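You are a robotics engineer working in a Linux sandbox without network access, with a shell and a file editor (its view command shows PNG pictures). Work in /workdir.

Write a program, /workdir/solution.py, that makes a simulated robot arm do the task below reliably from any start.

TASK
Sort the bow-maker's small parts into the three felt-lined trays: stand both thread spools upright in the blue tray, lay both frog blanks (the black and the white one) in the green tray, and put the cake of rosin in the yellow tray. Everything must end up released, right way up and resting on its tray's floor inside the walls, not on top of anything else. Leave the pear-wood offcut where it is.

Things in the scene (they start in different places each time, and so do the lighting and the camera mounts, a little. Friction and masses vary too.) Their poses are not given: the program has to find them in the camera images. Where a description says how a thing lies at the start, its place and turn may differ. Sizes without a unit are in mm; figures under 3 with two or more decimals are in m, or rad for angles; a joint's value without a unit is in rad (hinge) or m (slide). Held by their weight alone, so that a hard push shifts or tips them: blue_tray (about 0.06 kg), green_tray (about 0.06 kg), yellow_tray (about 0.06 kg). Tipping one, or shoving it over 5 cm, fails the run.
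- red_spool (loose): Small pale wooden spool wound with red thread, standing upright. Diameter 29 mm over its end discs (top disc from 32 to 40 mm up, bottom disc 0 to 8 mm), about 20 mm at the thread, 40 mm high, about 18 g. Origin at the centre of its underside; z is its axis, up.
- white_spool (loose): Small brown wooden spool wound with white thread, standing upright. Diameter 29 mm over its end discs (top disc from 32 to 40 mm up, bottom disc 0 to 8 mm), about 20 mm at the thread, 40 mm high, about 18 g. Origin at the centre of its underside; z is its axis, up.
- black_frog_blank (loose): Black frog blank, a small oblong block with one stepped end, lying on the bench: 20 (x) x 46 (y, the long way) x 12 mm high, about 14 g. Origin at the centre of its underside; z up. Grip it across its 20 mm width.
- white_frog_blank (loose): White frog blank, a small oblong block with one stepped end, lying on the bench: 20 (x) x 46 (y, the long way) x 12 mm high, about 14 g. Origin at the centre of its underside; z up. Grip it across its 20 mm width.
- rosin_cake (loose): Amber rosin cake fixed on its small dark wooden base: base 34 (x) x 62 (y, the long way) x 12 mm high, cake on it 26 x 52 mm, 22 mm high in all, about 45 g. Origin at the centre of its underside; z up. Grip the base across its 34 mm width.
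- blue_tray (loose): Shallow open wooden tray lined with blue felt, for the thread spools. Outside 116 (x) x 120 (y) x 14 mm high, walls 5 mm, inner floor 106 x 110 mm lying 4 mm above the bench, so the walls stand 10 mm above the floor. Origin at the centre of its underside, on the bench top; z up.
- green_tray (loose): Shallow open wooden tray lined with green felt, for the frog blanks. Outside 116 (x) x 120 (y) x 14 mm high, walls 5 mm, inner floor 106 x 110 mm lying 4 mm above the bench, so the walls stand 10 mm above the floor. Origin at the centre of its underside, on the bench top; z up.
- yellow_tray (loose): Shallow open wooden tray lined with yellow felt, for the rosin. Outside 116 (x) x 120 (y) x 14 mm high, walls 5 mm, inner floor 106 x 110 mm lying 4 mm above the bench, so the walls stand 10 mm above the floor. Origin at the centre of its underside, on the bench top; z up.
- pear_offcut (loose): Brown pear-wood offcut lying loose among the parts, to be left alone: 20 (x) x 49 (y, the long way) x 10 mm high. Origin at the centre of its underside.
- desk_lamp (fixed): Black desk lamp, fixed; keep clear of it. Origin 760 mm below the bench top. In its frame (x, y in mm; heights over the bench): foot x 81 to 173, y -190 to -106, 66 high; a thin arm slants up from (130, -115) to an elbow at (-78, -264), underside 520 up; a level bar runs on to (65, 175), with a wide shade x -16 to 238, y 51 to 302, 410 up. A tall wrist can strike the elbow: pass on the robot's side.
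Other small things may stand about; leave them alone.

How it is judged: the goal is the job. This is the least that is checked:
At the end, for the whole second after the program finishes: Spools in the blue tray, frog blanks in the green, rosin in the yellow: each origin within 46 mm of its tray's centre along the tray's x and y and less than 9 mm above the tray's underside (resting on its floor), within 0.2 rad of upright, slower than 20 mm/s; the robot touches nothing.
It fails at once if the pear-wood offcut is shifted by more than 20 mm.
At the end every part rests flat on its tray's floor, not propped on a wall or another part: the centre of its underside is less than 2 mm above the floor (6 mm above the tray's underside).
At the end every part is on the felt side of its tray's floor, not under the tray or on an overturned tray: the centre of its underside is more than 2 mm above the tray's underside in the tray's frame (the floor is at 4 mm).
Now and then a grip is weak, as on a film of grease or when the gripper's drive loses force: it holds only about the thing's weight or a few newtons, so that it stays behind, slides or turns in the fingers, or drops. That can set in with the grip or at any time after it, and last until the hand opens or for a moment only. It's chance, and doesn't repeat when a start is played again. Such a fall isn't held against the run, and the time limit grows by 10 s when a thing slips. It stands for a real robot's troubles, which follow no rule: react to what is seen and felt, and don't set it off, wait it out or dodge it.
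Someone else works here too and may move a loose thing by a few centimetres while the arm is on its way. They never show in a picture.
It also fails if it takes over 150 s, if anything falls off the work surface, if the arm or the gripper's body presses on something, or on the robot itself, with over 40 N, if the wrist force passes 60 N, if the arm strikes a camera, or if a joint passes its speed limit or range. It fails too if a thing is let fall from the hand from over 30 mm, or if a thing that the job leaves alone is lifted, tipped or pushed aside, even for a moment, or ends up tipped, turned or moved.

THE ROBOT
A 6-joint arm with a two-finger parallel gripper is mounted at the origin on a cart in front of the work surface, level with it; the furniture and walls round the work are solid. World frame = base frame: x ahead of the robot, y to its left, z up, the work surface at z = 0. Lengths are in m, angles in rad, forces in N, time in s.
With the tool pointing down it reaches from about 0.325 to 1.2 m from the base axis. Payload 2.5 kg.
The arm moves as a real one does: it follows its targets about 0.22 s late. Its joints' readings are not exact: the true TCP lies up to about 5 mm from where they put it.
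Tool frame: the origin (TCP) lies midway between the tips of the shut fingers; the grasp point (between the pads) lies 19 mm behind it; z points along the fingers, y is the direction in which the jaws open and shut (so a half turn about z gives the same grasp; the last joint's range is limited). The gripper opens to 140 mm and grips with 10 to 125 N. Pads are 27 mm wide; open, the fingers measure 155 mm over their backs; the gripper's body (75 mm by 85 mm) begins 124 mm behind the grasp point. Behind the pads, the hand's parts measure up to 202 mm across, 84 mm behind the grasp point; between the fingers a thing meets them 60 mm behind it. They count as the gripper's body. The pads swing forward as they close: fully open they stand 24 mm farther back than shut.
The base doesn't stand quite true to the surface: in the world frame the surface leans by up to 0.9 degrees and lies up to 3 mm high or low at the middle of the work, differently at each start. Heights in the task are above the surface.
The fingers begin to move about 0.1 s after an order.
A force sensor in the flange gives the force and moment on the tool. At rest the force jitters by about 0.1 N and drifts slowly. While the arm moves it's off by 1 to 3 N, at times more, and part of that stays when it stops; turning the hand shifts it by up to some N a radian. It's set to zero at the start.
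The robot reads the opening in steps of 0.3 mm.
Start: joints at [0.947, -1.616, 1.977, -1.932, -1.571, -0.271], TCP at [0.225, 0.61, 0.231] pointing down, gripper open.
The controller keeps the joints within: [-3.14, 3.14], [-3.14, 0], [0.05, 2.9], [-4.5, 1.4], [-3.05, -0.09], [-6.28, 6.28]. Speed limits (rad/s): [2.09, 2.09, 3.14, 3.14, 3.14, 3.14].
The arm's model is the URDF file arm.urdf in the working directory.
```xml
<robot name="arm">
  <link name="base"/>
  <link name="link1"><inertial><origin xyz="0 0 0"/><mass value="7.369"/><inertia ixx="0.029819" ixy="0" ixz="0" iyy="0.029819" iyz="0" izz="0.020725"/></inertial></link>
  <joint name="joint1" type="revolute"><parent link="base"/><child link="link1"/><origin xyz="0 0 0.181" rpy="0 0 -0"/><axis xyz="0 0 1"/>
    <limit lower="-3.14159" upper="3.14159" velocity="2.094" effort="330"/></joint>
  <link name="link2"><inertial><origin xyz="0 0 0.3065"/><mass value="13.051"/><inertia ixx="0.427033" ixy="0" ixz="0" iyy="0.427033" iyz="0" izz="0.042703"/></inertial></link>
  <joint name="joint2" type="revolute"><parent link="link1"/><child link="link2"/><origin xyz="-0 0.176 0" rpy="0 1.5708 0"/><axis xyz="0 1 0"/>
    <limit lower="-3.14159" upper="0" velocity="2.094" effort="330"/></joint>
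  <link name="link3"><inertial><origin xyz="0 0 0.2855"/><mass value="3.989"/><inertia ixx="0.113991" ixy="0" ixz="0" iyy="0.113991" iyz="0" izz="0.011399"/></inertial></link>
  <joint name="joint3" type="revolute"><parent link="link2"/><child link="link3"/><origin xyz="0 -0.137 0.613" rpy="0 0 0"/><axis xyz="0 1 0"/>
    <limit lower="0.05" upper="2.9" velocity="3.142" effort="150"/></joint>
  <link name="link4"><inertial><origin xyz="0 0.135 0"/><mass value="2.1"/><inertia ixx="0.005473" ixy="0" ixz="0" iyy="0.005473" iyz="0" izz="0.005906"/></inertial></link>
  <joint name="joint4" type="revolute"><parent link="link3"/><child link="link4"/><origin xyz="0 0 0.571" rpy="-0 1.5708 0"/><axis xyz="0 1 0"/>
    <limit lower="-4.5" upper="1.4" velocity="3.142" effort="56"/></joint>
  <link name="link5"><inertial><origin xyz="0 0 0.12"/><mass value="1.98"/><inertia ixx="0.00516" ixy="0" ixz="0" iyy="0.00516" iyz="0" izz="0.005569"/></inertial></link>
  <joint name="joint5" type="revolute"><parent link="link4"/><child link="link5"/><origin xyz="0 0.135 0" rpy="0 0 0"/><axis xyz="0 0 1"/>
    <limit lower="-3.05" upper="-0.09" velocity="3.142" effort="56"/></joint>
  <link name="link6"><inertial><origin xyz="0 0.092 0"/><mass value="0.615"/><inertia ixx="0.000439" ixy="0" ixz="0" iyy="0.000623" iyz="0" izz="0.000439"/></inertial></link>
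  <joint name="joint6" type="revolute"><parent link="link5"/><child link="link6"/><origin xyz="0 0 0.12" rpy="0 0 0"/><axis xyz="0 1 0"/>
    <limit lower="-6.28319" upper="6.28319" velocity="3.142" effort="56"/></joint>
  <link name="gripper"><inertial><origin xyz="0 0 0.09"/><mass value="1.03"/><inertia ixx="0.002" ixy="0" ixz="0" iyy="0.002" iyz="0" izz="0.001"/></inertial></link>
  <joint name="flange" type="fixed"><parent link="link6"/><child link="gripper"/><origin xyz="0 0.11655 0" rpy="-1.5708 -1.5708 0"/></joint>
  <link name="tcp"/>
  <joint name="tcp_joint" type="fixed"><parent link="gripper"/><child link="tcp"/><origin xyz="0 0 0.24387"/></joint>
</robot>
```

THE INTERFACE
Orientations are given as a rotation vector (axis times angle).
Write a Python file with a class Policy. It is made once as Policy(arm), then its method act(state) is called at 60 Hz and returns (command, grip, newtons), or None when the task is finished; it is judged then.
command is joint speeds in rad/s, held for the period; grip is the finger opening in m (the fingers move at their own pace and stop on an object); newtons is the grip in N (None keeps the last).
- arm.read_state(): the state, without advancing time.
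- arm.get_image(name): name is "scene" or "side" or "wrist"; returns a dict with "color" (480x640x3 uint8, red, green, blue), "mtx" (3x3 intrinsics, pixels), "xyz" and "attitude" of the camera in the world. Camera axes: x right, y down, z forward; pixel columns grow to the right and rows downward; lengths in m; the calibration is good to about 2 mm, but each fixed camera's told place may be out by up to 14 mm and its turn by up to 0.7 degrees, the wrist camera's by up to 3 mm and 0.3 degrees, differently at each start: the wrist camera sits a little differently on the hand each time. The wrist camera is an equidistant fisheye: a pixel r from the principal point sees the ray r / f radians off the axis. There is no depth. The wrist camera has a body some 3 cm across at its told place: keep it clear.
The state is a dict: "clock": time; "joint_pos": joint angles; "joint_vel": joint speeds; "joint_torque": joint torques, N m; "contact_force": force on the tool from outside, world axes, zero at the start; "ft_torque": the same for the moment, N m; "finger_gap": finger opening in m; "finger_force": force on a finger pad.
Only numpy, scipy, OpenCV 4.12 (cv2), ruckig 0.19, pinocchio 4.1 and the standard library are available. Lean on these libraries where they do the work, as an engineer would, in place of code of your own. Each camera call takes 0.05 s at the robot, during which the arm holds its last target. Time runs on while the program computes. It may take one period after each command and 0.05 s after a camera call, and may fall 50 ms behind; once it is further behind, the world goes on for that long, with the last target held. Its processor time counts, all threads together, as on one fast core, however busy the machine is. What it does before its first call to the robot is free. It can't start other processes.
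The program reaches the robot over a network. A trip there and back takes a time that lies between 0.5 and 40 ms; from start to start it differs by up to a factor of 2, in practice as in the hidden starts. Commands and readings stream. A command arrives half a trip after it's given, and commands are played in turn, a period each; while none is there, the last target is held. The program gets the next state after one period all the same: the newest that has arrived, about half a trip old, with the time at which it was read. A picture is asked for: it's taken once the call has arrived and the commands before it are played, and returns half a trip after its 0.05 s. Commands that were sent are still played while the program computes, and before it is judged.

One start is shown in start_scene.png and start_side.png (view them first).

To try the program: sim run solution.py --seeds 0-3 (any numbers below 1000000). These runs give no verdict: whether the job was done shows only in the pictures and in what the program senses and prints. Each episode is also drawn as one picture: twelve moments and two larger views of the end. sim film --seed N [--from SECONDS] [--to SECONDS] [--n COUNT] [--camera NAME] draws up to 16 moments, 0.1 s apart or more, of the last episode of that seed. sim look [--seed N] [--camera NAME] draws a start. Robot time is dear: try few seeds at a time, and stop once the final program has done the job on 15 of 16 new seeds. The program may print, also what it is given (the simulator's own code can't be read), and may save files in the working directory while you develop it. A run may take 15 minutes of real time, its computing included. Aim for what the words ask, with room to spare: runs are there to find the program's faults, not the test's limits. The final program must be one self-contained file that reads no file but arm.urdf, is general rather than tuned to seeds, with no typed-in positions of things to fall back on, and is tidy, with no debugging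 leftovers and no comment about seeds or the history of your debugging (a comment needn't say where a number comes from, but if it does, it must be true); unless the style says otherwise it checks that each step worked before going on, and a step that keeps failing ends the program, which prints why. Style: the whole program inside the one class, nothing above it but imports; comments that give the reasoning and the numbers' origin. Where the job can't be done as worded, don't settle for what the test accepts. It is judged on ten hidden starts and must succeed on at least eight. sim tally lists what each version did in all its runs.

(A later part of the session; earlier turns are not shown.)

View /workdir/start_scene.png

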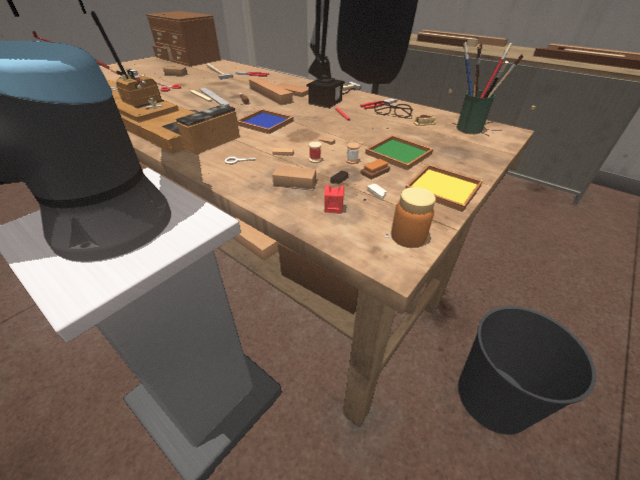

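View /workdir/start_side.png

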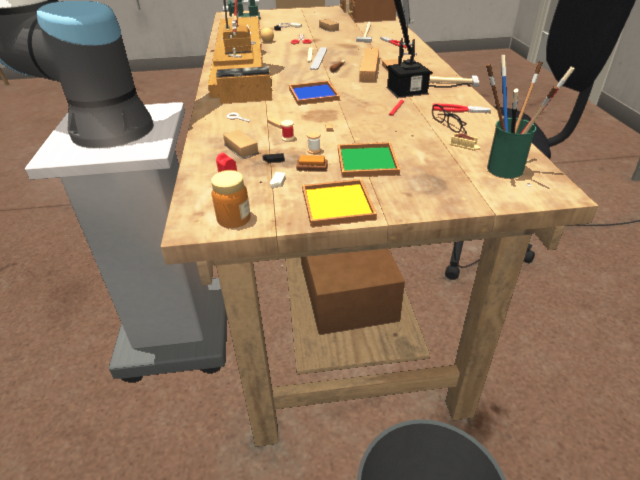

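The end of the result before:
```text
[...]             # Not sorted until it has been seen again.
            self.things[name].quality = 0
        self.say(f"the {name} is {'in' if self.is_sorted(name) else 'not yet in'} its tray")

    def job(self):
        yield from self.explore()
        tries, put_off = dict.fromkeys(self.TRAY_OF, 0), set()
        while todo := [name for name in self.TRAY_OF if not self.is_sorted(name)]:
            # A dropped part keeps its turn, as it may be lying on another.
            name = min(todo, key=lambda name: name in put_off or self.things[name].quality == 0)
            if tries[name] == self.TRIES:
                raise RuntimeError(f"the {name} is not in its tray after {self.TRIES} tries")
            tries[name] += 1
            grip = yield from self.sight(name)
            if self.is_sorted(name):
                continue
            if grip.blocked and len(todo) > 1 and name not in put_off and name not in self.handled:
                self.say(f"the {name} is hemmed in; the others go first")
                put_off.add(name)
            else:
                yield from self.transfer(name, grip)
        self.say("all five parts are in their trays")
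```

```bash
cd /workdir && wc -l solution.py && sed -n 1,380p solution.py
```

```bash
cd /workdir && sed -n 380,720p solution.py
```

```bash
cd /workdir && sed -n 720,1200p solution.py
```

```text
1074 solution.py
import itertools
from types import SimpleNamespace

import cv2
import numpy as np
import pinocchio as pin
import ruckig
from scipy import ndimage, optimize


class Policy:
    """Sorts the bow-maker's parts into their trays.

    The wrist camera finds things by fitting their known shapes to the picture,
    and the force sensor finds the height of the bench. Each part is looked at
    just before it is gripped, each tray just before a part goes in, and each
    part again after release; whatever is not right is fetched again.

    The job is a generator that yields one joint target per period. A hand pose
    is (x, y, z, yaw, pitch): yaw is the heading of the tool's x axis (the
    camera's side), pitch tips the fingers from the vertical towards that side.
    A thing's pose is (x, y, heading of its long axis). Units: m, rad, s, N.
    """

    DT = 1 / 60

    # Tall parts go first, so that the flat ones can be carried low.
    TRAY_OF = {"red spool": "blue tray", "white spool": "blue tray",
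               "rosin": "yellow tray",
               "black frog": "green tray", "white frog": "green tray"}
    TRAYS = ("blue tray", "green tray", "yellow tray")
    LOOKALIKE = {"white spool": "white frog", "white frog": "white spool"}

    # From the task's description.
    FLOOR, WALL_TOP = 0.004, 0.014
    PAD_WIDTH, PAD_THICKNESS = 0.027, 0.0075

    # The spools (40 mm) are the tallest things in the work area. Hovering only
    # 20 mm over them keeps the wrist below the lamp's level bar.
    HOVER = 0.060
    # Fingertip height in a grip: 8.5 mm of a 12 mm block is between the pads,
    # and the block meets the tray's floor well before the fingertips could.
    TIP_HEIGHT = 0.0035
    # The gripper's least force, still some 20 times the heaviest part's weight. A
    # part that lands early then slides up the pads below the wrist's 60 N limit.
    GRIP_FORCE = 10.0
    # The arm is stiff and late: a touch at 4 mm/s was measured to peak at 28 N.
    # A part between the pads yields more, so it can be lowered faster.
    TOUCH_SPEED, LOWERING_SPEED = 0.0035, 0.005
    # Wide enough to see, between the fingers, where the fingers will land.
    LOOK_GAP = 0.072
    # The fingers open only this much to let go, as a tray's wall is near.
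    RELEASE_GAP = 0.012
    LAMP_MARGIN = 0.018
    TRIES = 5
    # Parts are looked for this far from the middle of the three trays.
    WORK_RADIUS = 0.3

    # Viewpoints on the robot's side of the lamp. The first looks out at the lamp;
    # the rest are spread so that each spool shows its thread from some slant.
    SURVEY = ((0.46, 0.14, 0.24, 0.0, 0.58),
              (0.39, 0.08, 0.18, 0.0, 0.1),
              (0.40, -0.14, 0.18, 0.0, 0.1),
              (0.40, -0.36, 0.18, 0.0, 0.1))

    # Closer viewpoints in between, for a part that has been missed.
    SEARCH = ((0.40, -0.03, 0.12, 0.0, 0.1), (0.40, -0.25, 0.12, 0.0, 0.1))

    # A toppled spool is stood up by gripping it with the hand pitched 45 degrees
    # one way and releasing it pitched 45 degrees the other. Both times the hand
    # leans to the robot's right, the one side on which nothing tall stands.
    LEAN, LEAN_HEADING = np.pi / 4, -np.pi / 2

    # The clutter map: 2 mm cells over the bench in front of the robot.
    MAP_CORNER, MAP_CELL, MAP_SIZE = np.array([0.24, -0.54]), 0.002, (280, 420)

    def __init__(self, arm):
        cv2.setNumThreads(1)
        self.arm = arm
        self.model = pin.buildModelFromUrdf("arm.urdf")
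        self.data = self.model.createData()
        self.tcp = self.model.getFrameId("tcp")
        self.shapes = self.make_shapes()
        self.things = {}
        self.handled = []  # The parts that have been gripped, the latest last.
        self.clutter = np.zeros(self.MAP_SIZE, np.float32)
        self.cells = self.MAP_CORNER + self.MAP_CELL * np.moveaxis(np.indices(self.MAP_SIZE), 0, -1)
        self.camera_shift = np.zeros(3)
        # The bench as a plane (height, slope in x, slope in y) about the middle
        # of the work. 2.5 sigma covers the task's 3 + 5 mm and 0.9 degrees.
        self.middle = np.zeros(2)
        self.plane = np.zeros(3)
        self.plane_cov = np.diag([0.0035, 0.008, 0.008]) ** 2
        self.state = self.q = self.pose = None
        self.gap = 0.14
        self.steps = self.job()

    def act(self, state):
        self.state = state
        if self.q is None:
            self.q = np.array(state["joint_pos"])
            hand = self.forward(self.q)
            self.pose = np.r_[hand.translation, np.arctan2(hand.rotation[1, 0], hand.rotation[0, 0]), 0.0]
        try:
            q = next(self.steps)
        except StopIteration:
            return None
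        except RuntimeError as why:
            self.say(f"giving up: {why}")
            return None
        speeds, self.q = (q - self.q) / self.DT, q
        return speeds, self.gap, self.GRIP_FORCE

    def say(self, text):
        print(f"{self.state['clock']:6.1f} s  {text}")

    # ---------------------------------------------------------------- shapes

    @staticmethod
    def box(length, width, bottom, top):
        """Corners and edge midpoints, since the fisheye bends long edges."""
        return np.array([(i * length / 2, j * width / 2, z) for z in (bottom, top)
                         for i in (-1, 0, 1) for j in (-1, 0, 1) if i or j])

    @staticmethod
    def drum(diameter, bottom, top):
        turn = np.linspace(0, 2 * np.pi, 20, endpoint=False)
        return np.array([(diameter / 2 * np.cos(a), diameter / 2 * np.sin(a), z)
                         for z in (bottom, top) for a in turn])

    def make_shapes(self):
        """For each thing, the ways it may lie; the first is the right way up.

        A shape is a list of coloured convex solids. The first solid has the
        key colour, by which the thing is picked out of a picture. `turns` are
        the headings, from that of a patch of key colour, at which to try a fit.
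        """
        def shape(size, *solids, round=False, lying=False, turns=(0,)):
            colours = list(dict.fromkeys(colour for colour, _ in solids))
            return SimpleNamespace(size=np.array(size), solids=solids, colours=colours,
                                   round=round, lying=lying, turns=np.radians(turns))

        box, drum = self.box, self.drum
        shapes = {}
        for name, thread, wood in (("red spool", "red", "pale"), ("white spool", "grey", "wood")):
            # In pictures the thread looks fuller than its stated 20 mm.
            solids = [(thread, drum(0.026, 0.005, 0.035)),
                      (wood, drum(0.029, 0.0, 0.005)), (wood, drum(0.029, 0.035, 0.040))]
            fallen = [(colour, points[:, ::-1] + (-0.020, 0, 0.0145)) for colour, points in solids]
            shapes[name] = [shape((0.029, 0.029, 0.040), *solids, round=True),
                            shape((0.040, 0.029, 0.029), *fallen, lying=True, turns=(0, 45, 90, 135))]
        # A frog's body and nose in mm, as measured in pictures taken from above.
        frog = [np.array([(x, y, z) for x, y in plan for z in (0, 12)]) / 1000
                for plan in ([(-14, -10), (20.5, -10), (23, 0), (23, 10), (-14, 10)],
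                             [(-14, -4), (-23, 6), (-20, 10), (-14, 10)])]
        for colour in ("black", "white"):
            flat = [(colour, points) for points in frog]
            upside_down = [(colour, points * (1, -1, 1)) for points in frog]
            shapes[colour + " frog"] = [shape((0.046, 0.020, 0.012), *flat, turns=(0, 180)),
                                        shape((0.046, 0.020, 0.012), *upside_down, lying=True, turns=(0, 180)),
                                        shape((0.046, 0.012, 0.020), (colour, box(0.042, 0.012, 0, 0.020)), lying=True)]
        shapes["rosin"] = [shape((0.062, 0.034, 0.022), ("amber", box(0.052, 0.026, 0.012, 0.022)),
                                 ("brown", box(0.062, 0.034, 0, 0.012)))]
        # The walls hide part of the felt. What shows is centred halfway up them.
        for name in self.TRAYS:
            shapes[name] = [shape((0.120, 0.116, self.WALL_TOP), (name.split()[0], box(0.110, 0.106, 0.009, 0.009)),
                                  ("brown", box(0.120, 0.116, 0, self.WALL_TOP)), turns=(0, 90))]
        # The lamp about the centre of its foot. The elbow and the bar's end are
        # the task's; the slanting arm is two rods, measured in pictures.
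        self.lamp_line = np.array([(0.012, 0.012, 0.12), (-0.181, -0.117, 0.53),
                                   (-0.205, -0.116, 0.55), (-0.062, 0.323, 0.55)])
        rods = [("darkest", np.vstack([box(0.011, 0.011, 0, 0) + end for end in ends]))
                for ends in (((0.030, 0.022, 0.12), (-0.018, -0.016, 0.24)),
                             ((0.016, -0.005, 0.12), (-0.033, -0.061, 0.24)))]
        shapes["lamp"] = [shape((0.092, 0.084, 0.066), ("black", box(0.084, 0.080, 0, 0.066)), *rods,
                                turns=(-45, -15, 15, 45))]
        return shapes

    @staticmethod
    def spin(angle):
        c, s = np.cos(angle), np.sin(angle)
        return np.array([[c, -s], [s, c]])

    @staticmethod
    def wrap(angle, period):
        return (angle + period / 2) % period - period / 2

    def to_world(self, points, pose, base):
        return np.column_stack([points[:, :2] @ self.spin(pose[2]).T + pose[:2], points[:, 2] + base])

    def outside_by(self, thing, points):
        """Signed distance of points on the bench from a thing's outline."""
        local = (points - thing.pose[:2]) @ self.spin(thing.pose[2])
        if thing.shape.round:
            return np.linalg.norm(local, axis=-1) - thing.shape.size[0] / 2
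        over = np.abs(local) - thing.shape.size[:2] / 2
        return np.linalg.norm(np.maximum(over, 0), axis=-1) + np.minimum(over.max(axis=-1), 0)

    def room(self, points, *but):
        """Distance of points from the nearest tray wall or part, save those named."""
        least = np.full(points.shape[:-1], np.inf)
        for name, thing in self.things.items():
            if name not in but:
                distance = self.outside_by(thing, points)
                if name in self.TRAYS:
                    distance = np.abs(distance + 0.0025) - 0.0025
                least = np.minimum(least, distance)
        return least

    def outline(self, shape):
        if shape.round:
            return self.drum(shape.size[0], 0, 0)[:20, :2]
        return self.box(*shape.size[:2], 0, 0)[:8, :2]

    def pad_prints(self, gap, pitch=0.0):
        """Points under both fingertips, in the hand's level frame. Pitched fingers
        are still as low as a spool 45 mm back from their tips."""
        back, front = -self.PAD_WIDTH / 2, self.PAD_WIDTH / 2
        reach = np.linspace(back - 0.032 * (pitch > 0), front + 0.032 * (pitch < 0), 7)
        return np.array([(x, side * (gap / 2 + y)) for side in (-1, 1) for x in reach for y in (0, self.PAD_THICKNESS)])

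    @staticmethod
    def pad_setback(gap):
        """How far behind the TCP the tips stand: a 100 mm link, angled so as to
        give the task's 24 mm at the full 140 mm opening."""
        return 0.1 * (np.cos(0.049) - np.sqrt(1 - (gap / 0.2 - 0.049) ** 2))

    def tip_drop(self, gap, pitch):
        """How far below the TCP the fingers' lowest corner hangs."""
        return self.PAD_WIDTH / 2 * abs(np.sin(pitch)) - self.pad_setback(gap) * np.cos(pitch)

    # ----------------------------------------------------------------- bench

    def bench(self, xy):
        return self.plane @ np.r_[1, xy - self.middle]

    def bench_doubt(self, xy):
        """How far the bench may lie from where it is believed to be."""
        row = np.r_[1, xy - self.middle]
        return 2.5 * np.sqrt(row @ self.plane_cov @ row) + 0.0007

    def ground(self, xy):
        """Height of what a part would rest on: the bench or a tray's floor."""
        in_tray = any(self.outside_by(self.things[name], xy) < 0 for name in self.TRAYS if name in self.things)
        return self.bench(xy) + self.FLOOR * in_tray

    def note_touch(self, xy, height):
        """Kalman update of the plane, unless something else was touched."""
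        surprise = height - self.ground(xy)
        if abs(surprise) < self.bench_doubt(xy) + 0.001:
            row = np.r_[1, xy - self.middle]
            gain = self.plane_cov @ row / (row @ self.plane_cov @ row + 0.0005 ** 2)
            self.plane += gain * surprise
            self.plane_cov -= np.outer(gain, row @ self.plane_cov)

    # ---------------------------------------------------------------- vision

    @staticmethod
    def project(view, points):
        ray = (points - view.origin) @ view.axes
        off_axis = np.hypot(ray[..., 0], ray[..., 1]) + 1e-9
        scale = np.arctan2(off_axis, ray[..., 2]) / off_axis
        return ray[..., :2] * scale[..., None] * view.focal + view.centre

    @staticmethod
    def back_project(view, pixels, height):
        flat = (pixels - view.centre) / view.focal
        angle = np.linalg.norm(flat, axis=-1, keepdims=True)
        ray = np.concatenate([flat * np.sinc(angle / np.pi), np.cos(angle)], axis=-1) @ view.axes.T
        return view.origin[:2] + ray[..., :2] * (height - view.origin[2]) / np.minimum(ray[..., 2:], -1e-3)

    @staticmethod
    def fill(canvas, pixels, value):
        hull = cv2.convexHull(np.round(pixels * 16).astype(np.int32))
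        cv2.fillConvexPoly(canvas, hull, value, shift=4)

    def make_view(self, image):
        hand = self.forward(self.state["joint_pos"]).copy()
        matrix = image["mtx"]
        view = SimpleNamespace(origin=image["xyz"] + hand.rotation @ self.camera_shift,
                               axes=pin.exp3(np.array(image["attitude"])),
                               focal=np.diag(matrix)[:2], centre=matrix[:2, 2],
                               hand=hand, gap=self.state["finger_gap"])
        # Adding 8 levels keeps the noise of near-black pixels out of the ratios.
        view.log = np.log(cv2.GaussianBlur(image["color"].astype(np.float32), (0, 0), 0.8) + 8)
        return view

    def hand_pixels(self, view, points):
        return self.project(view, np.array(points) @ view.hand.rotation.T + view.hand.translation)

    def align_camera(self, view):
        """The camera sits up to 3 mm from its told place. Shift it until the
        edges of the black fingertips fall where they are known to be."""
        half, tip, front = view.gap / 2, -self.pad_setback(view.gap), self.PAD_WIDTH / 2
        dark, light = [], []
        for side, t in itertools.product((-1, 1), np.linspace(0.15, 0.85, 8)):
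            along = front * (2 * t - 1)
            across = side * (half + t * self.PAD_THICKNESS)
            dark += [(along, side * (half + 0.0007), tip), (front - 0.0007, across, tip)]
            light += [(along, side * (half - 0.0007), tip), (front + 0.0007, across, tip)]
        brightness = np.exp(view.log.mean(axis=-1) - np.median(view.log))

        def contrast(shift):
            inner, outer = (ndimage.map_coordinates(brightness, self.hand_pixels(view, edge - shift).T[::-1], order=1)
                            for edge in (np.array(dark), np.array(light)))
            return (inner - outer).mean()

        rough = optimize.brute(contrast, [(-0.003, 0.003)] * 3, Ns=5, finish=None)
        best = optimize.minimize(contrast, rough, method="Nelder-Mead", options=dict(
            initial_simplex=rough + 0.0007 * np.eye(4, 3), xatol=1e-4, fatol=np.inf))
        if best.fun > -0.1 or np.abs(best.x).max() > 0.007:
            raise RuntimeError("the fingertips are not where the wrist camera should see them")
        self.camera_shift = best.x

    def classify(self, view):
        """Gives the view a 0..1 map per colour, and a mask of what the hand hides.

        Ratios of the channels hardly change in shadow, and taking them relative
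        to the bench removes the light's tint. The bounds lie between the values
        measured on each material under several lightings.
        """
        red, green, blue = cv2.split(view.log)
        u, v, light = red - green, green - blue, (red + green + blue) / 3
        sample = np.stack([plane[:260:4, ::4].ravel() for plane in (u, v, light)], axis=1)
        bench = np.median(sample, axis=0)
        for spread in (0.12, 0.06):
            bench = np.median(sample[np.abs(sample - bench)[:, :2].max(axis=1) < spread], axis=0)
        u, v, light = u - bench[0], v - bench[1], light - bench[2]
        warm = u + v
        darkest = min(np.percentile(light[:260:4, ::4], 2), -0.5)

        def ramp(x, zero, one):
            return np.clip((x - zero) / (one - zero), 0, 1)

        greyish = ramp(warm, -0.85, -0.65) * ramp(u, -0.42, -0.30) * ramp(u, 0.25, 0.10)
        # Glare can lift black to a shadow's brightness. It then is still less warm
        # than a shadow, and much darker than its surroundings.
        around = cv2.medianBlur((50 * (light[::2, ::2] + 3)).clip(0, 255).astype(np.uint8), 41)
        around = cv2.resize(around, light.shape[::-1]).astype(np.float32) / 50 - 3
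        dark = np.max([ramp(light, -0.90, -1.15),
                       ramp(light, -0.50, -0.72) * ramp(light + 3 * warm, -0.70, -0.95),
                       ramp(light - around, -0.35, -0.50) * ramp(warm, -0.01, -0.06)], axis=0)
        view.maps = {
            "blue": ramp(v, -0.35, -0.50) * ramp(u, -0.22, -0.36),
            "green": ramp(v, -0.20, -0.05) * ramp(u, -0.32, -0.50),
            "yellow": ramp(v, 0.25, 0.45) * ramp(u, 0.11, 0.05) * ramp(u, -0.40, -0.25),
            "amber": ramp(v, 0.22, 0.40) * ramp(u, 0.07, 0.14),
            "brown": ramp(warm, 0.10, 0.24) * ramp(v, 0.50, 0.30) * ramp(u, 0.0, 0.08),
            # Thread is seen on a shaded side, where glare washes its colour out.
            "red": ramp(u - v, 0.10, 0.24) * ramp(u, 0.12, 0.22),
            "grey": ramp(warm, -0.10, -0.22) * ramp(light, -1.0, -0.80) * greyish,
            "white": ramp(warm, -0.15, -0.27) * ramp(light, -0.90, -0.70) * greyish,
            "black": cv2.medianBlur(dark * ramp(u, -0.70, -0.50) * ramp(v, -0.80, -0.60) * ramp(u, 0.25, 0.10), 5),
            # Only the lamp's rods are this dark beyond the bench, where the floor is dim.
            "darkest": ramp(light, 0.6 * darkest, 0.85 * darkest),
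            "pale": ramp(warm, 0.0, -0.09) * ramp(light, -0.90, -0.70) * greyish,
            "wood": ramp(warm, 0.0, 0.09) * ramp(warm, 0.40, 0.25)}
        # Loose bits of wood are warmer than the bench; so are its stains, but those are darker.
        woody = cv2.GaussianBlur(warm + 0.25 * np.clip(light, -0.25, 0.1), (0, 0), 1.2)
        view.odd = np.maximum(ramp(woody, 0.05, 0.10), ramp(warm, -0.14, -0.24))
        # What may surround a part: bench, felt or a tray's wall.
        view.backdrop = np.max([ramp(np.abs(warm), 0.2, 0.1)]
                               + [view.maps[colour] for colour in ("blue", "green", "yellow", "brown")], axis=0)

        # Boxes a little larger than the pads and the links behind them.
        hidden = np.zeros(u.shape, np.uint8)
        hidden[385:] = 1
        half, tip = view.gap / 2, -self.pad_setback(view.gap)
        pad = [(y, z) for y in (half - 0.0015, half + 0.0095) for z in (tip + 0.001, tip - 0.06)]
        links = [(half + 0.002, tip - 0.053), (half + 0.042, tip - 0.053), (0.1, -0.15), (0.01, -0.15)]
        for side, (depth, profile) in itertools.product((-1, 1), ((0.0155, pad), (0.018, links))):
            self.fill(hidden, self.hand_pixels(view, [(x, side * y, z) for x in (-depth, depth) for y, z in profile]), 1)
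        view.seen = (1 - hidden).astype(np.float32)
        return view

    def draw(self, view, shape, pose, base, canvas, corner=(0, 0)):
        """Paints the number, from 1, of each solid's colour, with the nearer solids on top."""
        solids = [(shape.colours.index(colour) + 1, self.to_world(points, pose, base))
                  for colour, points in reversed(shape.solids)]
        # A spool's solids can hide each other either way round.
```

```text
        # A spool's solids can hide each other either way round.
        if len(solids) > 2:
            solids.sort(key=lambda solid: -np.linalg.norm(solid[1].mean(axis=0) - view.origin))
        for number, points in solids:
            pixels = self.project(view, points) - corner
            # OpenCV fills half a pixel beyond the outline.
            spokes = pixels - pixels.mean(axis=0)
            self.fill(canvas, pixels - 0.5 * spokes / np.hypot(*spokes.T)[:, None].clip(1), number)
        return canvas

    def fit(self, view, shape, guess, lift=0.0, rounds=3):
        """Moves a shape from a guess until it best covers its own colours."""
        base = self.ground(guess[:2]) + lift
        pixels = self.project(view, self.to_world(np.vstack([points for _, points in shape.solids]), guess, base))
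        low = np.maximum(pixels.min(axis=0).astype(int) - 26, 0)
        high = np.minimum(pixels.max(axis=0).astype(int) + 26, view.seen.shape[::-1])
        if (high - low).min() < 26:
            return None
        window = np.s_[low[1]:high[1], low[0]:high[0]]
        seen = view.seen[window]
        maps = [view.maps[colour][window] * seen for colour in shape.colours]
        gains = [2 * colour - seen for colour in maps]
        # Steps of 3 mm, at the shape's rim too; a round shape has no heading.
        steps = np.diag([0.003, 0.003, 0.006 / shape.size[0]])[:2 if shape.round else 3]

        def labels(x):
            return self.draw(view, shape, guess + x @ steps, base, np.zeros(seen.shape, np.uint8), low)

        def loss(x):
            drawn = labels(x)
            return -sum(gain[drawn == i + 1].sum() for i, gain in enumerate(gains))

        n = len(steps)
        best = optimize.minimize(loss, np.zeros(n), method="Nelder-Mead", options=dict(
            initial_simplex=np.eye(n + 1, n) - 0.3, xatol=0.1, fatol=np.inf, maxfev=100))
        pose = guess + best.x @ steps
        if rounds > 1 and np.abs(best.x).max() > 2.5:
            # It has come near the window's edge: go on in a new window.
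            return self.fit(view, shape, pose, lift, rounds - 1)

        drawn = labels(best.x)
        whole = drawn > 0
        core = ndimage.binary_erosion(drawn == 1) * seen
        ring = (cv2.dilate(whole.astype(np.uint8), np.ones((13, 13), np.uint8)) > whole) * seen
        if min(core.sum(), ring.sum()) < 10:
            return None
        # A good fit has the key colour where it should be and not around it,
        # its other colours right, and a likely backdrop.
        # Thin lines, as where felt blends into wood, do not count against it.
        rest = (drawn > 1) * seen
        spill = cv2.erode(maps[0], np.ones((3, 3), np.uint8)) * (ring + rest)
        overlap = (maps[0] * core).sum() / (core.sum() + spill.sum())
        match = (maps[-1] * rest).sum() / max(rest.sum(), 1) if len(maps) > 1 else overlap
        backdrop = (view.backdrop[window] * ring).sum() / ring.sum()
        in_frame = ((pixels > 4) & (pixels < np.subtract(view.seen.shape[::-1], 4))).all(axis=1).mean()
        return SimpleNamespace(shape=shape, pose=pose, score=-best.fun,
                               quality=overlap * np.sqrt(match * backdrop), sight=in_frame * seen[whole].mean())

    def blobs(self, view, name):
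        """Rough poses of the patches of a thing's key colour that have a likely size."""
        shape = self.shapes[name][0]
        colour, points = shape.solids[0]
        mask = (view.maps[colour] * view.seen > 0.5).astype(np.uint8)
        mask = cv2.morphologyEx(mask, cv2.MORPH_OPEN, np.ones((3, 3), np.uint8))
        expected = np.prod(np.ptp(points, axis=0)[:2])
        for contour in cv2.findContours(mask, cv2.RETR_EXTERNAL, cv2.CHAIN_APPROX_SIMPLE)[0]:
            edge = self.back_project(view, contour[:, 0], points[:, 2].mean())
            centre, (a, b), degrees = cv2.minAreaRect(edge.astype(np.float32))
            # Of an upright spool's thread only a crescent may show.
            if (0.06 if shape.round else 0.4) < a * b / expected < 3.5 and 0.3 < np.hypot(*centre) < 0.95:
                yield np.r_[centre, np.radians(degrees) + (a < b) * np.pi / 2]

    def find_lamp(self, view):
        """Fits the lamp to each big black patch on the bench, its elbow towards the robot."""
        shape, elbow = self.shapes["lamp"][0], self.lamp_line[2]
        pixels = np.moveaxis(np.indices(view.seen.shape)[::-1], 0, -1)
        ranges = np.linalg.norm(self.back_project(view, pixels, 0) - view.origin[:2], axis=-1)
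        # The floor shows beyond about 0.5 m; a wide median strips off thin things.
        mask = cv2.medianBlur(((view.maps["black"] * view.seen > 0.5) & (ranges < 0.45)).astype(np.uint8), 25)
        count, labels, stats, centres = cv2.connectedComponentsWithStats(mask)
        fits = []
        for i in range(1, count):
            if stats[i, cv2.CC_STAT_AREA] > 800:
                # The patch's near edge is the foot's, and lies on the bench.
                away = self.back_project(view, centres[i], 0) - view.origin[:2]
                xy = view.origin[:2] + away / np.linalg.norm(away) * (ranges[labels == i].min() + shape.size[0] / 2)
                heading = np.arctan2(-xy[1], -xy[0]) - np.arctan2(elbow[1], elbow[0])
                fits.append(self.fit_any_way(view, "lamp", np.r_[xy, heading]))
        return max((fit for fit in fits if fit and fit.quality > 0.2), key=lambda fit: fit.score, default=None)

    def fit_any_way(self, view, name, guess):
        """The best fit near a guess, over the ways the thing may lie."""
        # Only a part that has been handled can have fallen over.
        shapes = self.shapes[name] if name in self.handled else self.shapes[name][:1]
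        # An upright spool's thread shows on the camera's side of its axis.
        away = (guess[:2] - view.origin[:2]) / np.linalg.norm(guess[:2] - view.origin[:2])
        fits = (self.fit(view, shape, guess + np.r_[0.007 * shape.round * away, turn])
                for shape in shapes for turn in shape.turns)
        # It takes a clearly better fit to believe that a part has fallen over.
        return max(filter(None, fits), key=lambda fit: fit.score - 0.08 * abs(fit.score) * fit.shape.lying, default=None)

    def detect(self, view, name, near=None, within=np.inf):
        """The best fit of a thing in a view, or None."""
        guesses = [guess for guess in self.blobs(view, name)
                   if near is None or np.linalg.norm(guess[:2] - near) < within]
        least_quality, least_sight = 0.45, 0.5
        if name in self.TRAYS and name in self.things:
            # A known tray may be mostly hidden by the hand and by parts.
            guesses.append(self.things[name].pose)
            least_quality, least_sight = 0.2, 0.3
        fits = []
        for guess in guesses:
            fit = self.fit_any_way(view, name, guess)
            if fit and fit.quality > least_quality and fit.sight > least_sight and not self.is_taken(name, fit):
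                rival = name in self.LOOKALIKE and self.fit_any_way(view, self.LOOKALIKE[name], guess)
                if not rival or rival.quality < fit.quality:
                    fits.append(fit)
        return max(fits, key=lambda fit: fit.quality * fit.sight, default=None)

    def is_taken(self, name, fit):
        """A part that has never been lifted cannot be where another part is."""
        return name in self.TRAY_OF and name not in self.handled and any(
            self.outside_by(self.things[other], fit.pose[:2]) < 0.8 * fit.shape.size[1] / 2
            for other in self.TRAY_OF if other != name and other in self.things and self.things[other].quality > fit.quality)

    def seat_in_hand(self, view, name, grip):
        """How far towards the camera the held part seems to sit, or None."""
        hand = view.hand.translation
        guess = np.r_[hand[:2] + self.spin(self.pose[3]) @ grip.held[:2], self.pose[3] + grip.held[2]]
        fit = self.fit(view, self.things[name].shape, guess, hand[2] - grip.rise - self.ground(guess[:2]))
        if fit and fit.quality > 0.4:
            return ((fit.pose[:2] - hand[:2]) @ self.spin(self.pose[3]))[0]
        return None

    def map_clutter(self, view):
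        """Records what is neither bench nor a known thing: the offcut and the like."""
        known = np.zeros(view.seen.shape, np.uint8)
        for thing in self.things.values():
            self.draw(view, thing.shape, thing.pose, self.ground(thing.pose[:2]), known)
        usable = view.seen * (cv2.dilate(known, np.ones((9, 9), np.uint8)) == 0)
        points = np.dstack([self.cells, np.full(self.MAP_SIZE, self.plane[0] + 0.006)])
        pixels = self.project(view, points).astype(np.float32)
        odd, usable = (cv2.remap(layer, pixels, None, cv2.INTER_LINEAR) for layer in (view.odd, usable))
        # Only from a steep view, in which things hide little behind them.
        steep = np.linalg.norm(self.cells - view.origin[:2], axis=-1) < 0.7 * view.origin[2]
        self.clutter = np.where(steep & (usable > 0.99), odd, self.clutter)

    def clutter_at(self, points, blur):
        smooth = cv2.GaussianBlur(self.clutter, (0, 0), blur / self.MAP_CELL)
        cells = np.moveaxis((points - self.MAP_CORNER) / self.MAP_CELL, -1, 0)
        return ndimage.map_coordinates(smooth, cells, order=1, cval=1.0)

    def photograph(self):
        yield from self.settle(0.0015)
        return self.make_view(self.arm.get_image("wrist"))

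    def look(self, wanted, held=None):
        """Takes a picture and refreshes one thing, and any others close to the hand.

        Returns the view, or None if the wanted thing was not found in it.
        """
        view = self.classify((yield from self.photograph()))
        found = False
        for name in self.things:
            thing = self.things[name]
            if name == wanted or (name != held and self.outside_by(thing, self.pose[:2]) < 0.08):
                # A thing may have been moved a few centimetres, or have rolled.
                fit = self.detect(view, name, thing.pose[:2], 0.12 if name == wanted else 0.06)
                if fit and (name == wanted or fit.sight > 0.7):
                    if name in self.TRAYS:
                        self.move_contents(thing, fit, held)
                    self.update(name, fit)
                    found |= name == wanted
        if not held:
            self.map_clutter(view)
        return view if found else None

    def update(self, name, fit):
        """Stores a sighting. A toppled spool's heading is made to point to its top."""
        if name in self.things and fit.shape.lying and self.shapes[name][0].round:
            # Its ends look alike, but it topples top first from where it stood or fell.
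            before = self.things[name]
            top = self.spin(before.pose[2])[:, 0] if before.shape.lying else fit.pose[:2] - before.pose[:2]
            fit.pose[2] += np.pi * (top @ self.spin(fit.pose[2])[:, 0] < 0)
        self.things[name] = fit

    def move_contents(self, tray, now, held):
        """The parts in a tray that has been moved will have gone with it."""
        if np.linalg.norm(now.pose[:2] - tray.pose[:2]) > 0.008:
            turn = self.wrap(now.pose[2] - tray.pose[2], np.pi / 2)
            for name in self.TRAY_OF:
                part = self.things[name]
                if name != held and self.outside_by(tray, part.pose[:2]) < 0:
                    part.pose = np.r_[now.pose[:2] + self.spin(turn) @ (part.pose[:2] - tray.pose[:2]), part.pose[2] + turn]

    # ---------------------------------------------------------------- motion

    def forward(self, q):
        pin.framesForwardKinematics(self.model, self.data, np.asarray(q))
        return self.data.oMf[self.tcp]

    def inverse(self, pose, q):
        """Newton steps from q, which keep the arm in the posture it has."""
        rotation = pin.rpy.rpyToMatrix(np.pi, -pose[4], pose[3])
        for _ in range(30):
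            now = self.forward(q)
            error = np.r_[pose[:3] - now.translation, pin.log3(rotation @ now.rotation.T)]
            size = np.linalg.norm(error)
            if size < 1e-6:
                if (self.model.lowerPositionLimit + 0.03 < q).all() and (q < self.model.upperPositionLimit - 0.03).all():
                    return q
                break
            jacobian = pin.computeFrameJacobian(self.model, self.data, q, self.tcp, pin.LOCAL_WORLD_ALIGNED)
            q = q + np.linalg.solve(jacobian, error * min(1, 0.5 / size))
        raise RuntimeError(f"the hand cannot reach {np.round(pose, 3)}")

    def lamp_room(self, poses):
        """Least gap between the lamp's arm and balls enclosing the wrist, hand and camera."""
        least, q = np.inf, self.q
        for pose in poses:
            q = self.inverse(pose, q)
            hand = self.forward(q)
            wrist1, wrist2, wrist3 = (self.data.oMi[joint].translation for joint in (4, 5, 6))
            on_hand = np.array([(0.069, -0.010, -0.224), (0, 0, -0.28), (0, 0, -0.21),
                                (0, 0.04, -0.12), (0, -0.04, -0.12)])
            centres = np.vstack([wrist1, wrist2, wrist3, on_hand @ hand.rotation.T + hand.translation])
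            radii = (0.07, 0.06, 0.06, 0.025, 0.05, 0.05, 0.05, 0.05)
            # The two rods lie within 30 mm of the lamp's centre line.
            gaps = np.linalg.norm(centres[:, None] - self.lamp, axis=-1).min(axis=1) - radii - 0.03
            least = min(least, gaps.min())
        return least

    @staticmethod
    def curve(start, end, bow, s):
        """Poses along a parabola whose middle lies `bow` off the straight line."""
        s = np.asarray(s)[..., None]
        return start + s * (end - start) + 4 * s * (1 - s) * np.r_[bow, np.zeros(5 - len(bow))]

    def command(self, pose):
        self.pose = np.array(pose, float)
        return self.inverse(self.pose, self.q)

    def move(self, end, speed=0.3, bow=(), stop=None):
        """A jerk-limited move. If stop() comes true it ends there and returns False."""
        start, end = self.pose.copy(), np.array(end, float)
        marks = self.curve(start, end, bow, np.linspace(0, 1, 11))
        # A radian of turn counts as 0.17 m, so 0.3 m/s allows 1.8 rad/s.
        length = 10 * np.linalg.norm(np.diff(marks, axis=0) * (1, 1, 1, 0.17, 0.3), axis=1).max()
        if length < 1e-5:
            return True
        # No joint may need more than 70 % of its speed limit.
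        joints = list(itertools.accumulate(marks[1:], lambda q, mark: self.inverse(mark, q), initial=self.q))
        length = max(length, 10 * speed / 0.7 * np.abs(np.diff(joints, axis=0) / self.model.velocityLimit).max())
        timer, plan, step = ruckig.Ruckig(1, self.DT), ruckig.InputParameter(1), ruckig.OutputParameter(1)
        plan.target_position = [length]
        plan.max_velocity, plan.max_acceleration, plan.max_jerk = [speed], [3.5 * speed], [30 * speed]
        working = True
        while working:
            if stop and stop():
                return False
            if np.linalg.norm(self.state["contact_force"]) > 40:
                yield from self.recoil()
                raise RuntimeError("the hand ran into something")
            working = timer.update(plan, step) == ruckig.Result.Working
            step.pass_to_input(plan)
            yield self.command(self.curve(start, end, bow, min(step.new_position[0] / length, 1)))
        return True

    def at_height(self, z):
        return np.r_[self.pose[:2], z, self.pose[3:]]

    def hand_position(self):
        return self.forward(self.state["joint_pos"]).translation.copy()

    def settle(self, tolerance, stop=None):
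        """Waits until the arm has caught up and the fingers have stopped."""
        gaps = []
        for _ in range(120):
            gaps.append(self.state["finger_gap"])
            fingers = abs(gaps[-1] - self.gap) < 0.001 or (len(gaps) > 10 and abs(gaps[-1] - gaps[-11]) < 0.0005)
            caught_up = (np.linalg.norm(self.hand_position() - self.pose[:3]) < tolerance
                         and np.abs(self.state["joint_pos"] - self.q).max() < 8 * tolerance)
            if (fingers and caught_up) or (stop and stop()):
                return
            yield self.q

    def recoil(self):
        """The target runs ahead of the arm: pull it back to just above the arm."""
        start, end = self.pose.copy(), np.r_[self.hand_position() + (0, 0, 0.001), self.pose[3:]]
        count = max(2, int(np.linalg.norm(end - start) / 0.003))
        for pose in np.linspace(start, end, count + 1)[1:]:
            yield self.command(pose)

    def touch_down(self, lowest, speed):
        """Creeps down to a contact and returns the TCP's height there, or None."""
        forces = []
        while self.pose[2] > lowest:
            # The sensor's offset wanders, so a contact is a rise over its recent level.
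            forces.append(self.state["contact_force"][2])
            if forces[-1] - np.median(forces[-30:]) > 3.0 or forces[-1] > 12.0:
                height = self.hand_position()[2]
                yield from self.recoil()
                return height
            yield self.command(self.at_height(self.pose[2] - speed * self.DT))
        return None

    def route(self, end, load=None):
        """The bow of a short way round the lamp, and how high a load must go on it.

        A load is kept off other things where it can be, as it might drop.
        """
        start, s = self.pose, np.linspace(0, 1, 25)
        span = end[:2] - start[:2]
        across = np.array([-span[1], span[0]]) / (np.linalg.norm(span) + 1e-9)
        options = []
        for offset in (0, 0.02, -0.02, 0.04, -0.04, 0.06, -0.06, 0.09, -0.09):
            poses = self.curve(start, end, offset * across, s)
            path = poses[:, :2]
            steps = np.linalg.norm(np.gradient(path, axis=0), axis=1)
            # Closer in than 0.38 m the arm nears the inner limit of its reach.
            cost, top = steps.sum() + 10 * max(0, 0.38 - np.linalg.norm(path, axis=1).min()), 0.0
            if load:
                clutter = self.clutter_at(path, 0.015)
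                cost += 4 * steps @ clutter
                # Clutter of unknown height is given 35 mm.
                top = 0.035 * (clutter.max() > 0.12)
                for name, thing in self.things.items():
                    if name not in (load, self.TRAY_OF[load]):
                        over = self.outside_by(thing, path) < 0.042
                        cost += 2 * steps @ over
                        top = max(top, thing.shape.size[2] * over.any())
            options.append((cost, offset * across, top, poses))
        best = None
        for _, bow, top, poses in sorted(options, key=lambda option: option[0]):
            room = self.lamp_room(poses[::2])
            if best is None or room > best[0]:
                best = room, bow, top
            if room > self.LAMP_MARGIN:
                break
        if best[0] < 0:
            raise RuntimeError("there is no way past the lamp")
```

```text
            raise RuntimeError("there is no way past the lamp")
        return best[1:]

    def hover_at(self, pose):
        """Takes the empty hand up, and over to above a pose."""
        end = np.r_[pose[:2], self.bench(pose[:2]) + self.HOVER, pose[3:]]
        if self.pose[2] < self.bench(self.pose[:2]) + self.HOVER - 0.005:
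            yield from self.move(self.at_height(self.bench(self.pose[:2]) + self.HOVER), 0.15)
        self.gap = self.LOOK_GAP
        yield from self.move(end, bow=self.route(end)[0])

    def vantage(self, name, hand, farther=0.0):
        """Where the hand hovers to look at a part that is under a given hand pose."""
        # Going 30 mm past a spool slants the view enough to show its thread.
        past = 0.03 * self.things[name].shape.round + farther
        xy = hand[:2] + self.spin(hand[3]) @ (past, 0)
        return np.r_[xy, self.bench(xy) + self.HOVER, hand[3], 0]

    def first_clear_of_lamp(self, name, options):
        """The cheapest option that clears the lamp, low down, hovering and looking."""
        for option in sorted(options, key=lambda option: option.cost):
            poses = [option.hand + (0, 0, self.bench(option.hand[:2]) + z, 0, 0) for z in (0, self.HOVER)]
            if self.lamp_room(poses + [self.vantage(name, option.hand)]) > self.LAMP_MARGIN:
                return option
        raise RuntimeError(f"the lamp is in the way of every hand pose for the {name}")

    # -------------------------------------------------------------- planning

    def usual_yaw(self, xy):
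        """The heading to prefer. Either has the jaws along the bench, clear of the
        tall things at its near edge. Near the back, where the lamp and other
        tall things stand, the camera is turned inwards."""
        return -np.pi if xy[0] > self.lamp[0, 0] - 0.17 else 0.0

    def ways_to_grip(self, name):
        """Each way as (yaw, pitch, shift along the pads, width gripped, cost)."""
        part = self.things[name]
        length, width = part.shape.size[:2]
        if part.shape.round:
            return [(yaw, 0.0, 0.0, width, 0.0) for yaw in np.radians(np.arange(0, 360, 10))]
        across, lengthwise = part.pose[2] + np.array([0, np.pi]), part.pose[2] + np.array([0.5, -0.5]) * np.pi
        if not part.shape.lying:
            # Off-centre or lengthwise only where a neighbour is in the way.
            return ([(yaw, 0.0, shift, width, 20 * abs(shift)) for yaw in across
                     for shift in (0.0, 0.005, -0.005, 0.010, -0.010)]
                    + [(yaw, 0.0, 0.0, length, 1.0) for yaw in lengthwise])
        # A toppled spool is first laid in its tray, top towards the lean. From
        # there the pitched pads, shifted a little, cover its top disc.
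        ways = [(yaw, 0.0, 0.0, length, 1.5) for yaw in lengthwise]
        ways += [(yaw, 0.0, shift, width, 2.0) for yaw in across for shift in (0.005, -0.005)]
        if (self.outside_by(self.things[self.TRAY_OF[name]], part.pose[:2]) < 0
                and abs(self.wrap(part.pose[2] - self.LEAN_HEADING, 2 * np.pi)) < 0.4):
            ways.append((part.pose[2], -self.LEAN, 0.0025, width, 0.0))
        return ways

    def plan_grip(self, name, keep_heading=False):
        """The grip whose fingers come down farthest from other things."""
        part = self.things[name]
        if part.shape.lying and not self.shapes[name][0].round:
            raise RuntimeError(f"the {name} has turned over, and only a spool can be righted")
        usual = self.usual_yaw(part.pose)
        options = []
        for (yaw, pitch, shift, span, cost), slack in itertools.product(self.ways_to_grip(name), (0.008, 0.006, 0.004)):
            yaw = usual + self.wrap(yaw - usual, 2 * np.pi)
            turn = self.spin(yaw)
            xy = part.pose[:2] + turn @ (shift, 0)
            cost += 0.08 * abs(yaw - usual) + 40 * (0.008 - slack) + 0.15 * keep_heading * abs(yaw - self.pose[3])
            options.append(SimpleNamespace(hand=np.r_[xy, 0, yaw, pitch], span=span, gap=span + 2 * slack, cost=cost,
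                                           prints=xy + self.pad_prints(span + 2 * slack, pitch) @ turn.T))
        prints = np.array([option.prints for option in options])
        rooms, clutters = self.room(prints, name).min(axis=1), self.clutter_at(prints, 0.003).max(axis=1)
        for option, room, clutter in zip(options, rooms, clutters):
            option.cost += 70 * max(0, 0.010 - room) + 3 * (room < 0.002) + 3 * clutter
            option.blocked, option.doubtful = room < 0.002 or clutter > 0.7, room < 0.003 or clutter > 0.2
        return self.first_clear_of_lamp(name, options)

    def plan_slot(self, name, grip, keep_heading=False):
        """The place in the tray that leaves most room round the part and the fingers."""
        tray, shape = self.things[self.TRAY_OF[name]], self.things[name].shape
        mate_to_come = any(other != name and goal == self.TRAY_OF[name] and not self.is_sorted(other)
                           for other, goal in self.TRAY_OF.items())
        offset, twist, pitch = grip.held[:2], grip.held[2], -grip.hand[4]
        body = self.outline(shape)
        if shape.lying:
            # Leave room for the grip that will stand it up.
            body = np.vstack([body, self.pad_prints(shape.size[1] + 0.008, -self.LEAN)])
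        prints = np.vstack([offset + body @ self.spin(twist).T, self.pad_prints(grip.span + self.RELEASE_GAP, pitch)])
        usual = self.usual_yaw(tray.pose)
        yaws = usual + self.wrap(tray.pose[2] + np.arange(4) * np.pi / 2 - usual, 2 * np.pi)
        if shape.lying or pitch:
            lean = yaws + (np.pi if pitch else twist)
            yaws = yaws[[np.cos(lean - self.LEAN_HEADING).argmax()]]
        options = []
        for yaw, dx, dy in itertools.product(yaws, *[(0, 0.012, -0.012, 0.022, -0.022, 0.028, -0.028)] * 2):
            turn = self.spin(yaw)
            slot = turn @ (dx, dy)
            xy = tray.pose[:2] + slot - turn @ offset
            option = SimpleNamespace(hand=np.r_[xy, 0, yaw, pitch], prints=xy + prints @ turn.T, room=np.inf)
            if mate_to_come:
                mate = SimpleNamespace(shape=shape, pose=np.r_[tray.pose[:2] - slot, yaw + twist])
                option.room = self.outside_by(mate, option.prints).min()
            option.cost = 0.004 * abs(yaw - usual) + 0.03 * np.hypot(dx, dy)
            if keep_heading:
                option.cost += 0.005 * abs(yaw - self.pose[3]) + 0.1 * np.linalg.norm(xy - self.pose[:2])
            options.append(option)
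        rooms = self.room(np.array([option.prints for option in options]), name).min(axis=1)
        for option, room in zip(options, rooms):
            option.cost += 5 * max(0, 0.007 - room) - min(room, option.room, 0.015)
            option.room = room
        slot = self.first_clear_of_lamp(name, options)
        if slot.room < 0.002:
            raise RuntimeError(f"no room for the {name} in its tray")
        return slot

    def is_sorted(self, name):
        """Right way up, within the walls and clear of other parts, as last seen."""
        part, tray = self.things[name], self.things[self.TRAY_OF[name]]
        edge = part.pose[:2] + self.outline(part.shape) @ self.spin(part.pose[2]).T
        # Of two parts that overlap, the one released later is on top and to blame.
        # A part may touch a wall; the 1 mm allows for the error of the fit.
        later = self.handled[self.handled.index(name):] if name in self.handled else [name]
        return (part.quality > 0 and not part.shape.lying and self.outside_by(tray, edge).max() < -0.004
                and self.room(edge, *later).min() > -0.001)

    # --------------------------------------------------------------- the job

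    def survey(self, viewpoints):
        views = []
        for viewpoint in viewpoints:
            yield from self.move(viewpoint, 0.35)
            views.append(self.classify((yield from self.photograph())))
        return views

    def best_sighting(self, views, name, near=None, within=np.inf):
        fits = (self.detect(view, name, near, within) for view in views)
        return max(filter(None, fits), key=lambda fit: fit.quality * fit.sight, default=None)

    def identify(self, views):
        """Finds the lamp and the trays, then the parts, which lie among the trays."""
        lamp = self.find_lamp(views[0])
        if lamp is None:
            raise RuntimeError("cannot find the lamp")
        corners = self.to_world(self.lamp_line, lamp.pose, 0)
        self.lamp = np.vstack([np.linspace(a, b, 40) for a, b in zip(corners, corners[1:])])
        for name in self.TRAYS:
            tray = self.best_sighting(views, name)
            if tray is None:
                raise RuntimeError(f"cannot find the {name}")
            self.things[name] = tray
        self.middle = np.mean([self.things[name].pose[:2] for name in self.TRAYS], axis=0)
        for name in self.TRAY_OF:
            part = self.best_sighting(views, name, self.middle, self.WORK_RADIUS)
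            if part:
                self.things[name] = part
        for view in views:
            self.map_clutter(view)

    def explore(self):
        self.align_camera((yield from self.photograph()))
        # Up over the jig beside the start, then round on the robot's side.
        yield from self.move(self.pose + (-0.02, -0.03, 0.07, 0, 0), 0.35)
        yield from self.move(self.SURVEY[0], 0.4, bow=(-0.02, -0.02, 0.035))
        self.identify((yield from self.survey(self.SURVEY)))
        yield from self.move(self.at_height(self.HOVER + 0.02) + (0.02, 0.04, 0, 0, -self.pose[4]))
        for name in self.TRAY_OF:
            if name not in self.things:
                yield from self.search(name)

    def search(self, name):
        """Looks over the whole work area for a part that was not where it was expected."""
        self.say(f"searching for the {name}")
        yield from self.hover_at(np.array(self.SEARCH[0]))
        self.gap = 0.14
        for viewpoint in self.SEARCH + self.SURVEY[:0:-1]:
            fit = self.best_sighting((yield from self.survey([viewpoint])), name, self.middle, self.WORK_RADIUS + 0.05)
            if fit:
                self.update(name, fit)
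                yield from self.move(self.SEARCH[0])
                yield from self.move(self.at_height(self.HOVER + 0.02))
                return
        raise RuntimeError(f"cannot find the {name} in any way it could be gripped")

    def sight(self, name):
        """Hovers over a part until a fresh picture agrees with the planned grip."""
        grip, farther = self.plan_grip(name), 0.0
        for _ in range(5):
            yield from self.hover_at(self.vantage(name, grip.hand, farther))
            if (yield from self.look(name)):
                grip = self.plan_grip(name, keep_heading=True)
                off = self.vantage(name, grip.hand, farther) - self.pose
                if np.linalg.norm(off[:2]) < 0.015 and abs(off[3]) < 0.4:
                    return grip
            elif not farther:
                # From a little way off, the fingers, shadow and glare fall elsewhere.
                farther = 0.015 if self.things[name].shape.round else -0.04
            else:
                yield from self.search(name)
                grip, farther = self.plan_grip(name), 0.0
        raise RuntimeError(f"no steady sight of the {name}")

    def holding(self, name, grip):
        """Whether the part is between the fingers; if so, notes where it now is."""
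        held = self.state["finger_gap"] > 0.55 * grip.span
        if held:
            xy = self.hand_position()[:2] + self.spin(self.pose[3]) @ grip.held[:2]
            self.things[name].pose = np.r_[xy, self.pose[3] + grip.held[2]]
        return held

    def pick(self, name, grip):
        """Feels for the ground on both sides of the part and grips just above it."""
        part, xy, pitch = self.things[name], grip.hand[:2], grip.hand[4]
        self.handled = [other for other in self.handled if other != name] + [name]
        self.gap = grip.gap
        yield from self.move(np.r_[xy, self.pose[2], grip.hand[3:]], 0.2)
        yield from self.settle(0.004)
        expected, doubt = self.ground(xy) + self.tip_drop(grip.gap, pitch), self.bench_doubt(xy)
        # A dropped part may have come to rest on top of another.
        perch = max([self.things[other].shape.size[2] for other in self.TRAY_OF
                     if other != name and self.outside_by(self.things[other], part.pose[:2]) < 0], default=0.0)
        # Where a finger might land on something, creep from above it.
        yield from self.move(self.at_height(expected + doubt + max(perch, self.WALL_TOP * grip.doubtful)), 0.12)
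        yield from self.settle(0.0005)
        touch = yield from self.touch_down(expected - doubt - 0.006, self.TOUCH_SPEED)
        if touch is None:
            raise RuntimeError(f"no bench felt beside the {name}")
        felt = touch - self.tip_drop(grip.gap, pitch)
        if perch:
            felt = max(felt, self.ground(xy) + perch)
        elif not pitch:
            self.note_touch(xy, felt)
        yield from self.move(self.at_height(felt + self.TIP_HEIGHT + self.tip_drop(grip.span, pitch)), 0.05)
        self.gap = 0.0
        yield from self.settle(0.0005)
        # The pads give, so the opening reads up to 3 mm under the part's width.
        if not -0.005 < self.state["finger_gap"] - grip.span < 0.003:
            self.say(f"the fingers closed to {1000 * self.state['finger_gap']:.0f} mm on the {name}")
            return False

        # Where the part sits in the hand: the jaws have centred and squared it.
        # `rise` is the TCP's height above the part's underside at release.
        along = ((part.pose[:2] - xy) @ self.spin(grip.hand[3]))[0]
        if pitch:
            grip.rise, grip.held, grip.seat = part.shape.size[0] / 2 - along, np.zeros(3), None
            part.shape = self.shapes[name][0]
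        else:
            twist = 0 if part.shape.round else np.pi / 2 * np.round((part.pose[2] - grip.hand[3]) / (np.pi / 2))
            grip.rise, grip.held = self.pose[2] - self.ground(xy) - perch, np.array([along, 0, twist])
            grip.seat = self.seat_in_hand(self.classify((yield from self.photograph())), name, grip)
        return True

    def carry(self, name, grip):
        """Takes the part to above its slot. Returns the slot, or None if it was lost."""
        def lost():
            return not self.holding(name, grip)

        tray = self.TRAY_OF[name]
        slot, short = self.plan_slot(name, grip), 0.0
        for _ in range(4):
            xy = slot.hand[:2] - self.spin(slot.hand[3]) @ (short, 0)
            end = np.r_[xy, self.bench(xy) + self.HOVER, slot.hand[3:]]
            bow, top = self.route(end, name)
            # Low and slow, so that a drop is gentle; yet even a part that has
            # slid down to the fingertips clears the tray's wall.
            height = max(self.WALL_TOP + self.things[name].shape.size[2] + 0.004, top + grip.rise + 0.008)
            end[2] = self.bench(xy) + height + 0.5 * self.bench_doubt(xy)
            lifted = self.at_height(max(self.pose[2], self.bench(self.pose[:2]) + height))
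            if not ((yield from self.move(lifted, 0.1, stop=lost)) and (yield from self.move(end, 0.16, bow, lost))):
                return None
            if slot.hand[4]:
                # A pitched hand hides the tray, but has only just left it.
                slot.sag = 0.008
                return slot
            view = yield from self.look(tray, held=name)
            if lost():
                return None
            if not view:
                # From short of the tray, the hand hides less of it.
                short = 0.05
                continue
            slot = self.plan_slot(name, grip, keep_heading=True)
            off = slot.hand - self.pose
            if np.linalg.norm(off[:2]) < 0.012 + short and abs(off[3]) < 0.2:
                slot.sag = self.sag(view, name, grip)
                return slot
        raise RuntimeError(f"no steady sight of the {tray}")

    def sag(self, view, name, grip):
        """How far the part may have slid down in the fingers since it was gripped."""
        height, seat = self.things[name].shape.size[2], self.seat_in_hand(view, name, grip)
        if seat is None or grip.seat is None:
            return height
        # The camera looks along the fingers at a slant of 1 in 3, so a part that
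        # slides down them seems to move towards it. Allow for more than that.
        return np.clip(5 * (abs(seat - grip.seat) - 0.0003), 0, height)

    def put_down(self, name, grip, slot):
        """Lowers the part until the floor is felt. False if it was lost on the way."""
        xy = slot.hand[:2]
        rest, doubt = self.ground(xy) + grip.rise, self.bench_doubt(xy)
        yield from self.move(np.r_[xy, self.pose[2], slot.hand[3:]], 0.1)
        level = self.state["contact_force"][2]

        def landed():
            return self.state["contact_force"][2] - level > 7

        def interrupted():
            return not self.holding(name, grip) or landed()

        yield from self.move(self.at_height(min(self.pose[2], rest + doubt + slot.sag)), 0.07, stop=interrupted)
        yield from self.settle(0.0005, interrupted)
        if interrupted():
            yield from self.recoil()
        else:
            height = yield from self.touch_down(rest - doubt - 0.006, self.LOWERING_SPEED)
            if height is None:
                raise RuntimeError(f"no floor felt under the {name}")
            # In a weak grip the part slides up, and it is the fingertips that touch.
            if slot.sag < 0.002 and self.state["finger_force"] > 0.7 * self.GRIP_FORCE:
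                self.note_touch(xy, height - grip.rise)
        return self.holding(name, grip)

    def transfer(self, name, grip):
        """One try at a part, which ends with a look at where it has got to."""
        if (yield from self.pick(name, grip)):
            slot = yield from self.carry(name, grip)
            if not (slot and (yield from self.put_down(name, grip, slot))):
                self.say(f"the {name} slipped from the fingers")
        # Fingers that are empty stay shut until they are above everything.
        if self.state["finger_gap"] > 0.004:
            self.gap = max(grip.span, self.state["finger_gap"]) + self.RELEASE_GAP
            yield from self.settle(0.002)
        yield from self.hover_at(self.vantage(name, np.r_[self.things[name].pose[:2], self.pose[2:]]))
        if not (yield from self.look(name)):
            # Not sorted until it has been seen again.
            self.things[name].quality = 0
        self.say(f"the {name} is {'in' if self.is_sorted(name) else 'not yet in'} its tray")

    def job(self):
        yield from self.explore()
        tries, put_off = dict.fromkeys(self.TRAY_OF, 0), set()
        while todo := [name for name in self.TRAY_OF if not self.is_sorted(name)]:
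            # A dropped part keeps its turn, as it may be lying on another.
            name = min(todo, key=lambda name: name in put_off or self.things[name].quality == 0)
            if tries[name] == self.TRIES:
                raise RuntimeError(f"the {name} is not in its tray after {self.TRIES} tries")
            tries[name] += 1
            grip = yield from self.sight(name)
            if self.is_sorted(name):
                continue
            if grip.blocked and len(todo) > 1 and name not in put_off and name not in self.handled:
                self.say(f"the {name} is hemmed in; the others go first")
                put_off.add(name)
            else:
                yield from self.transfer(name, grip)
        self.say("all five parts are in their trays")
```

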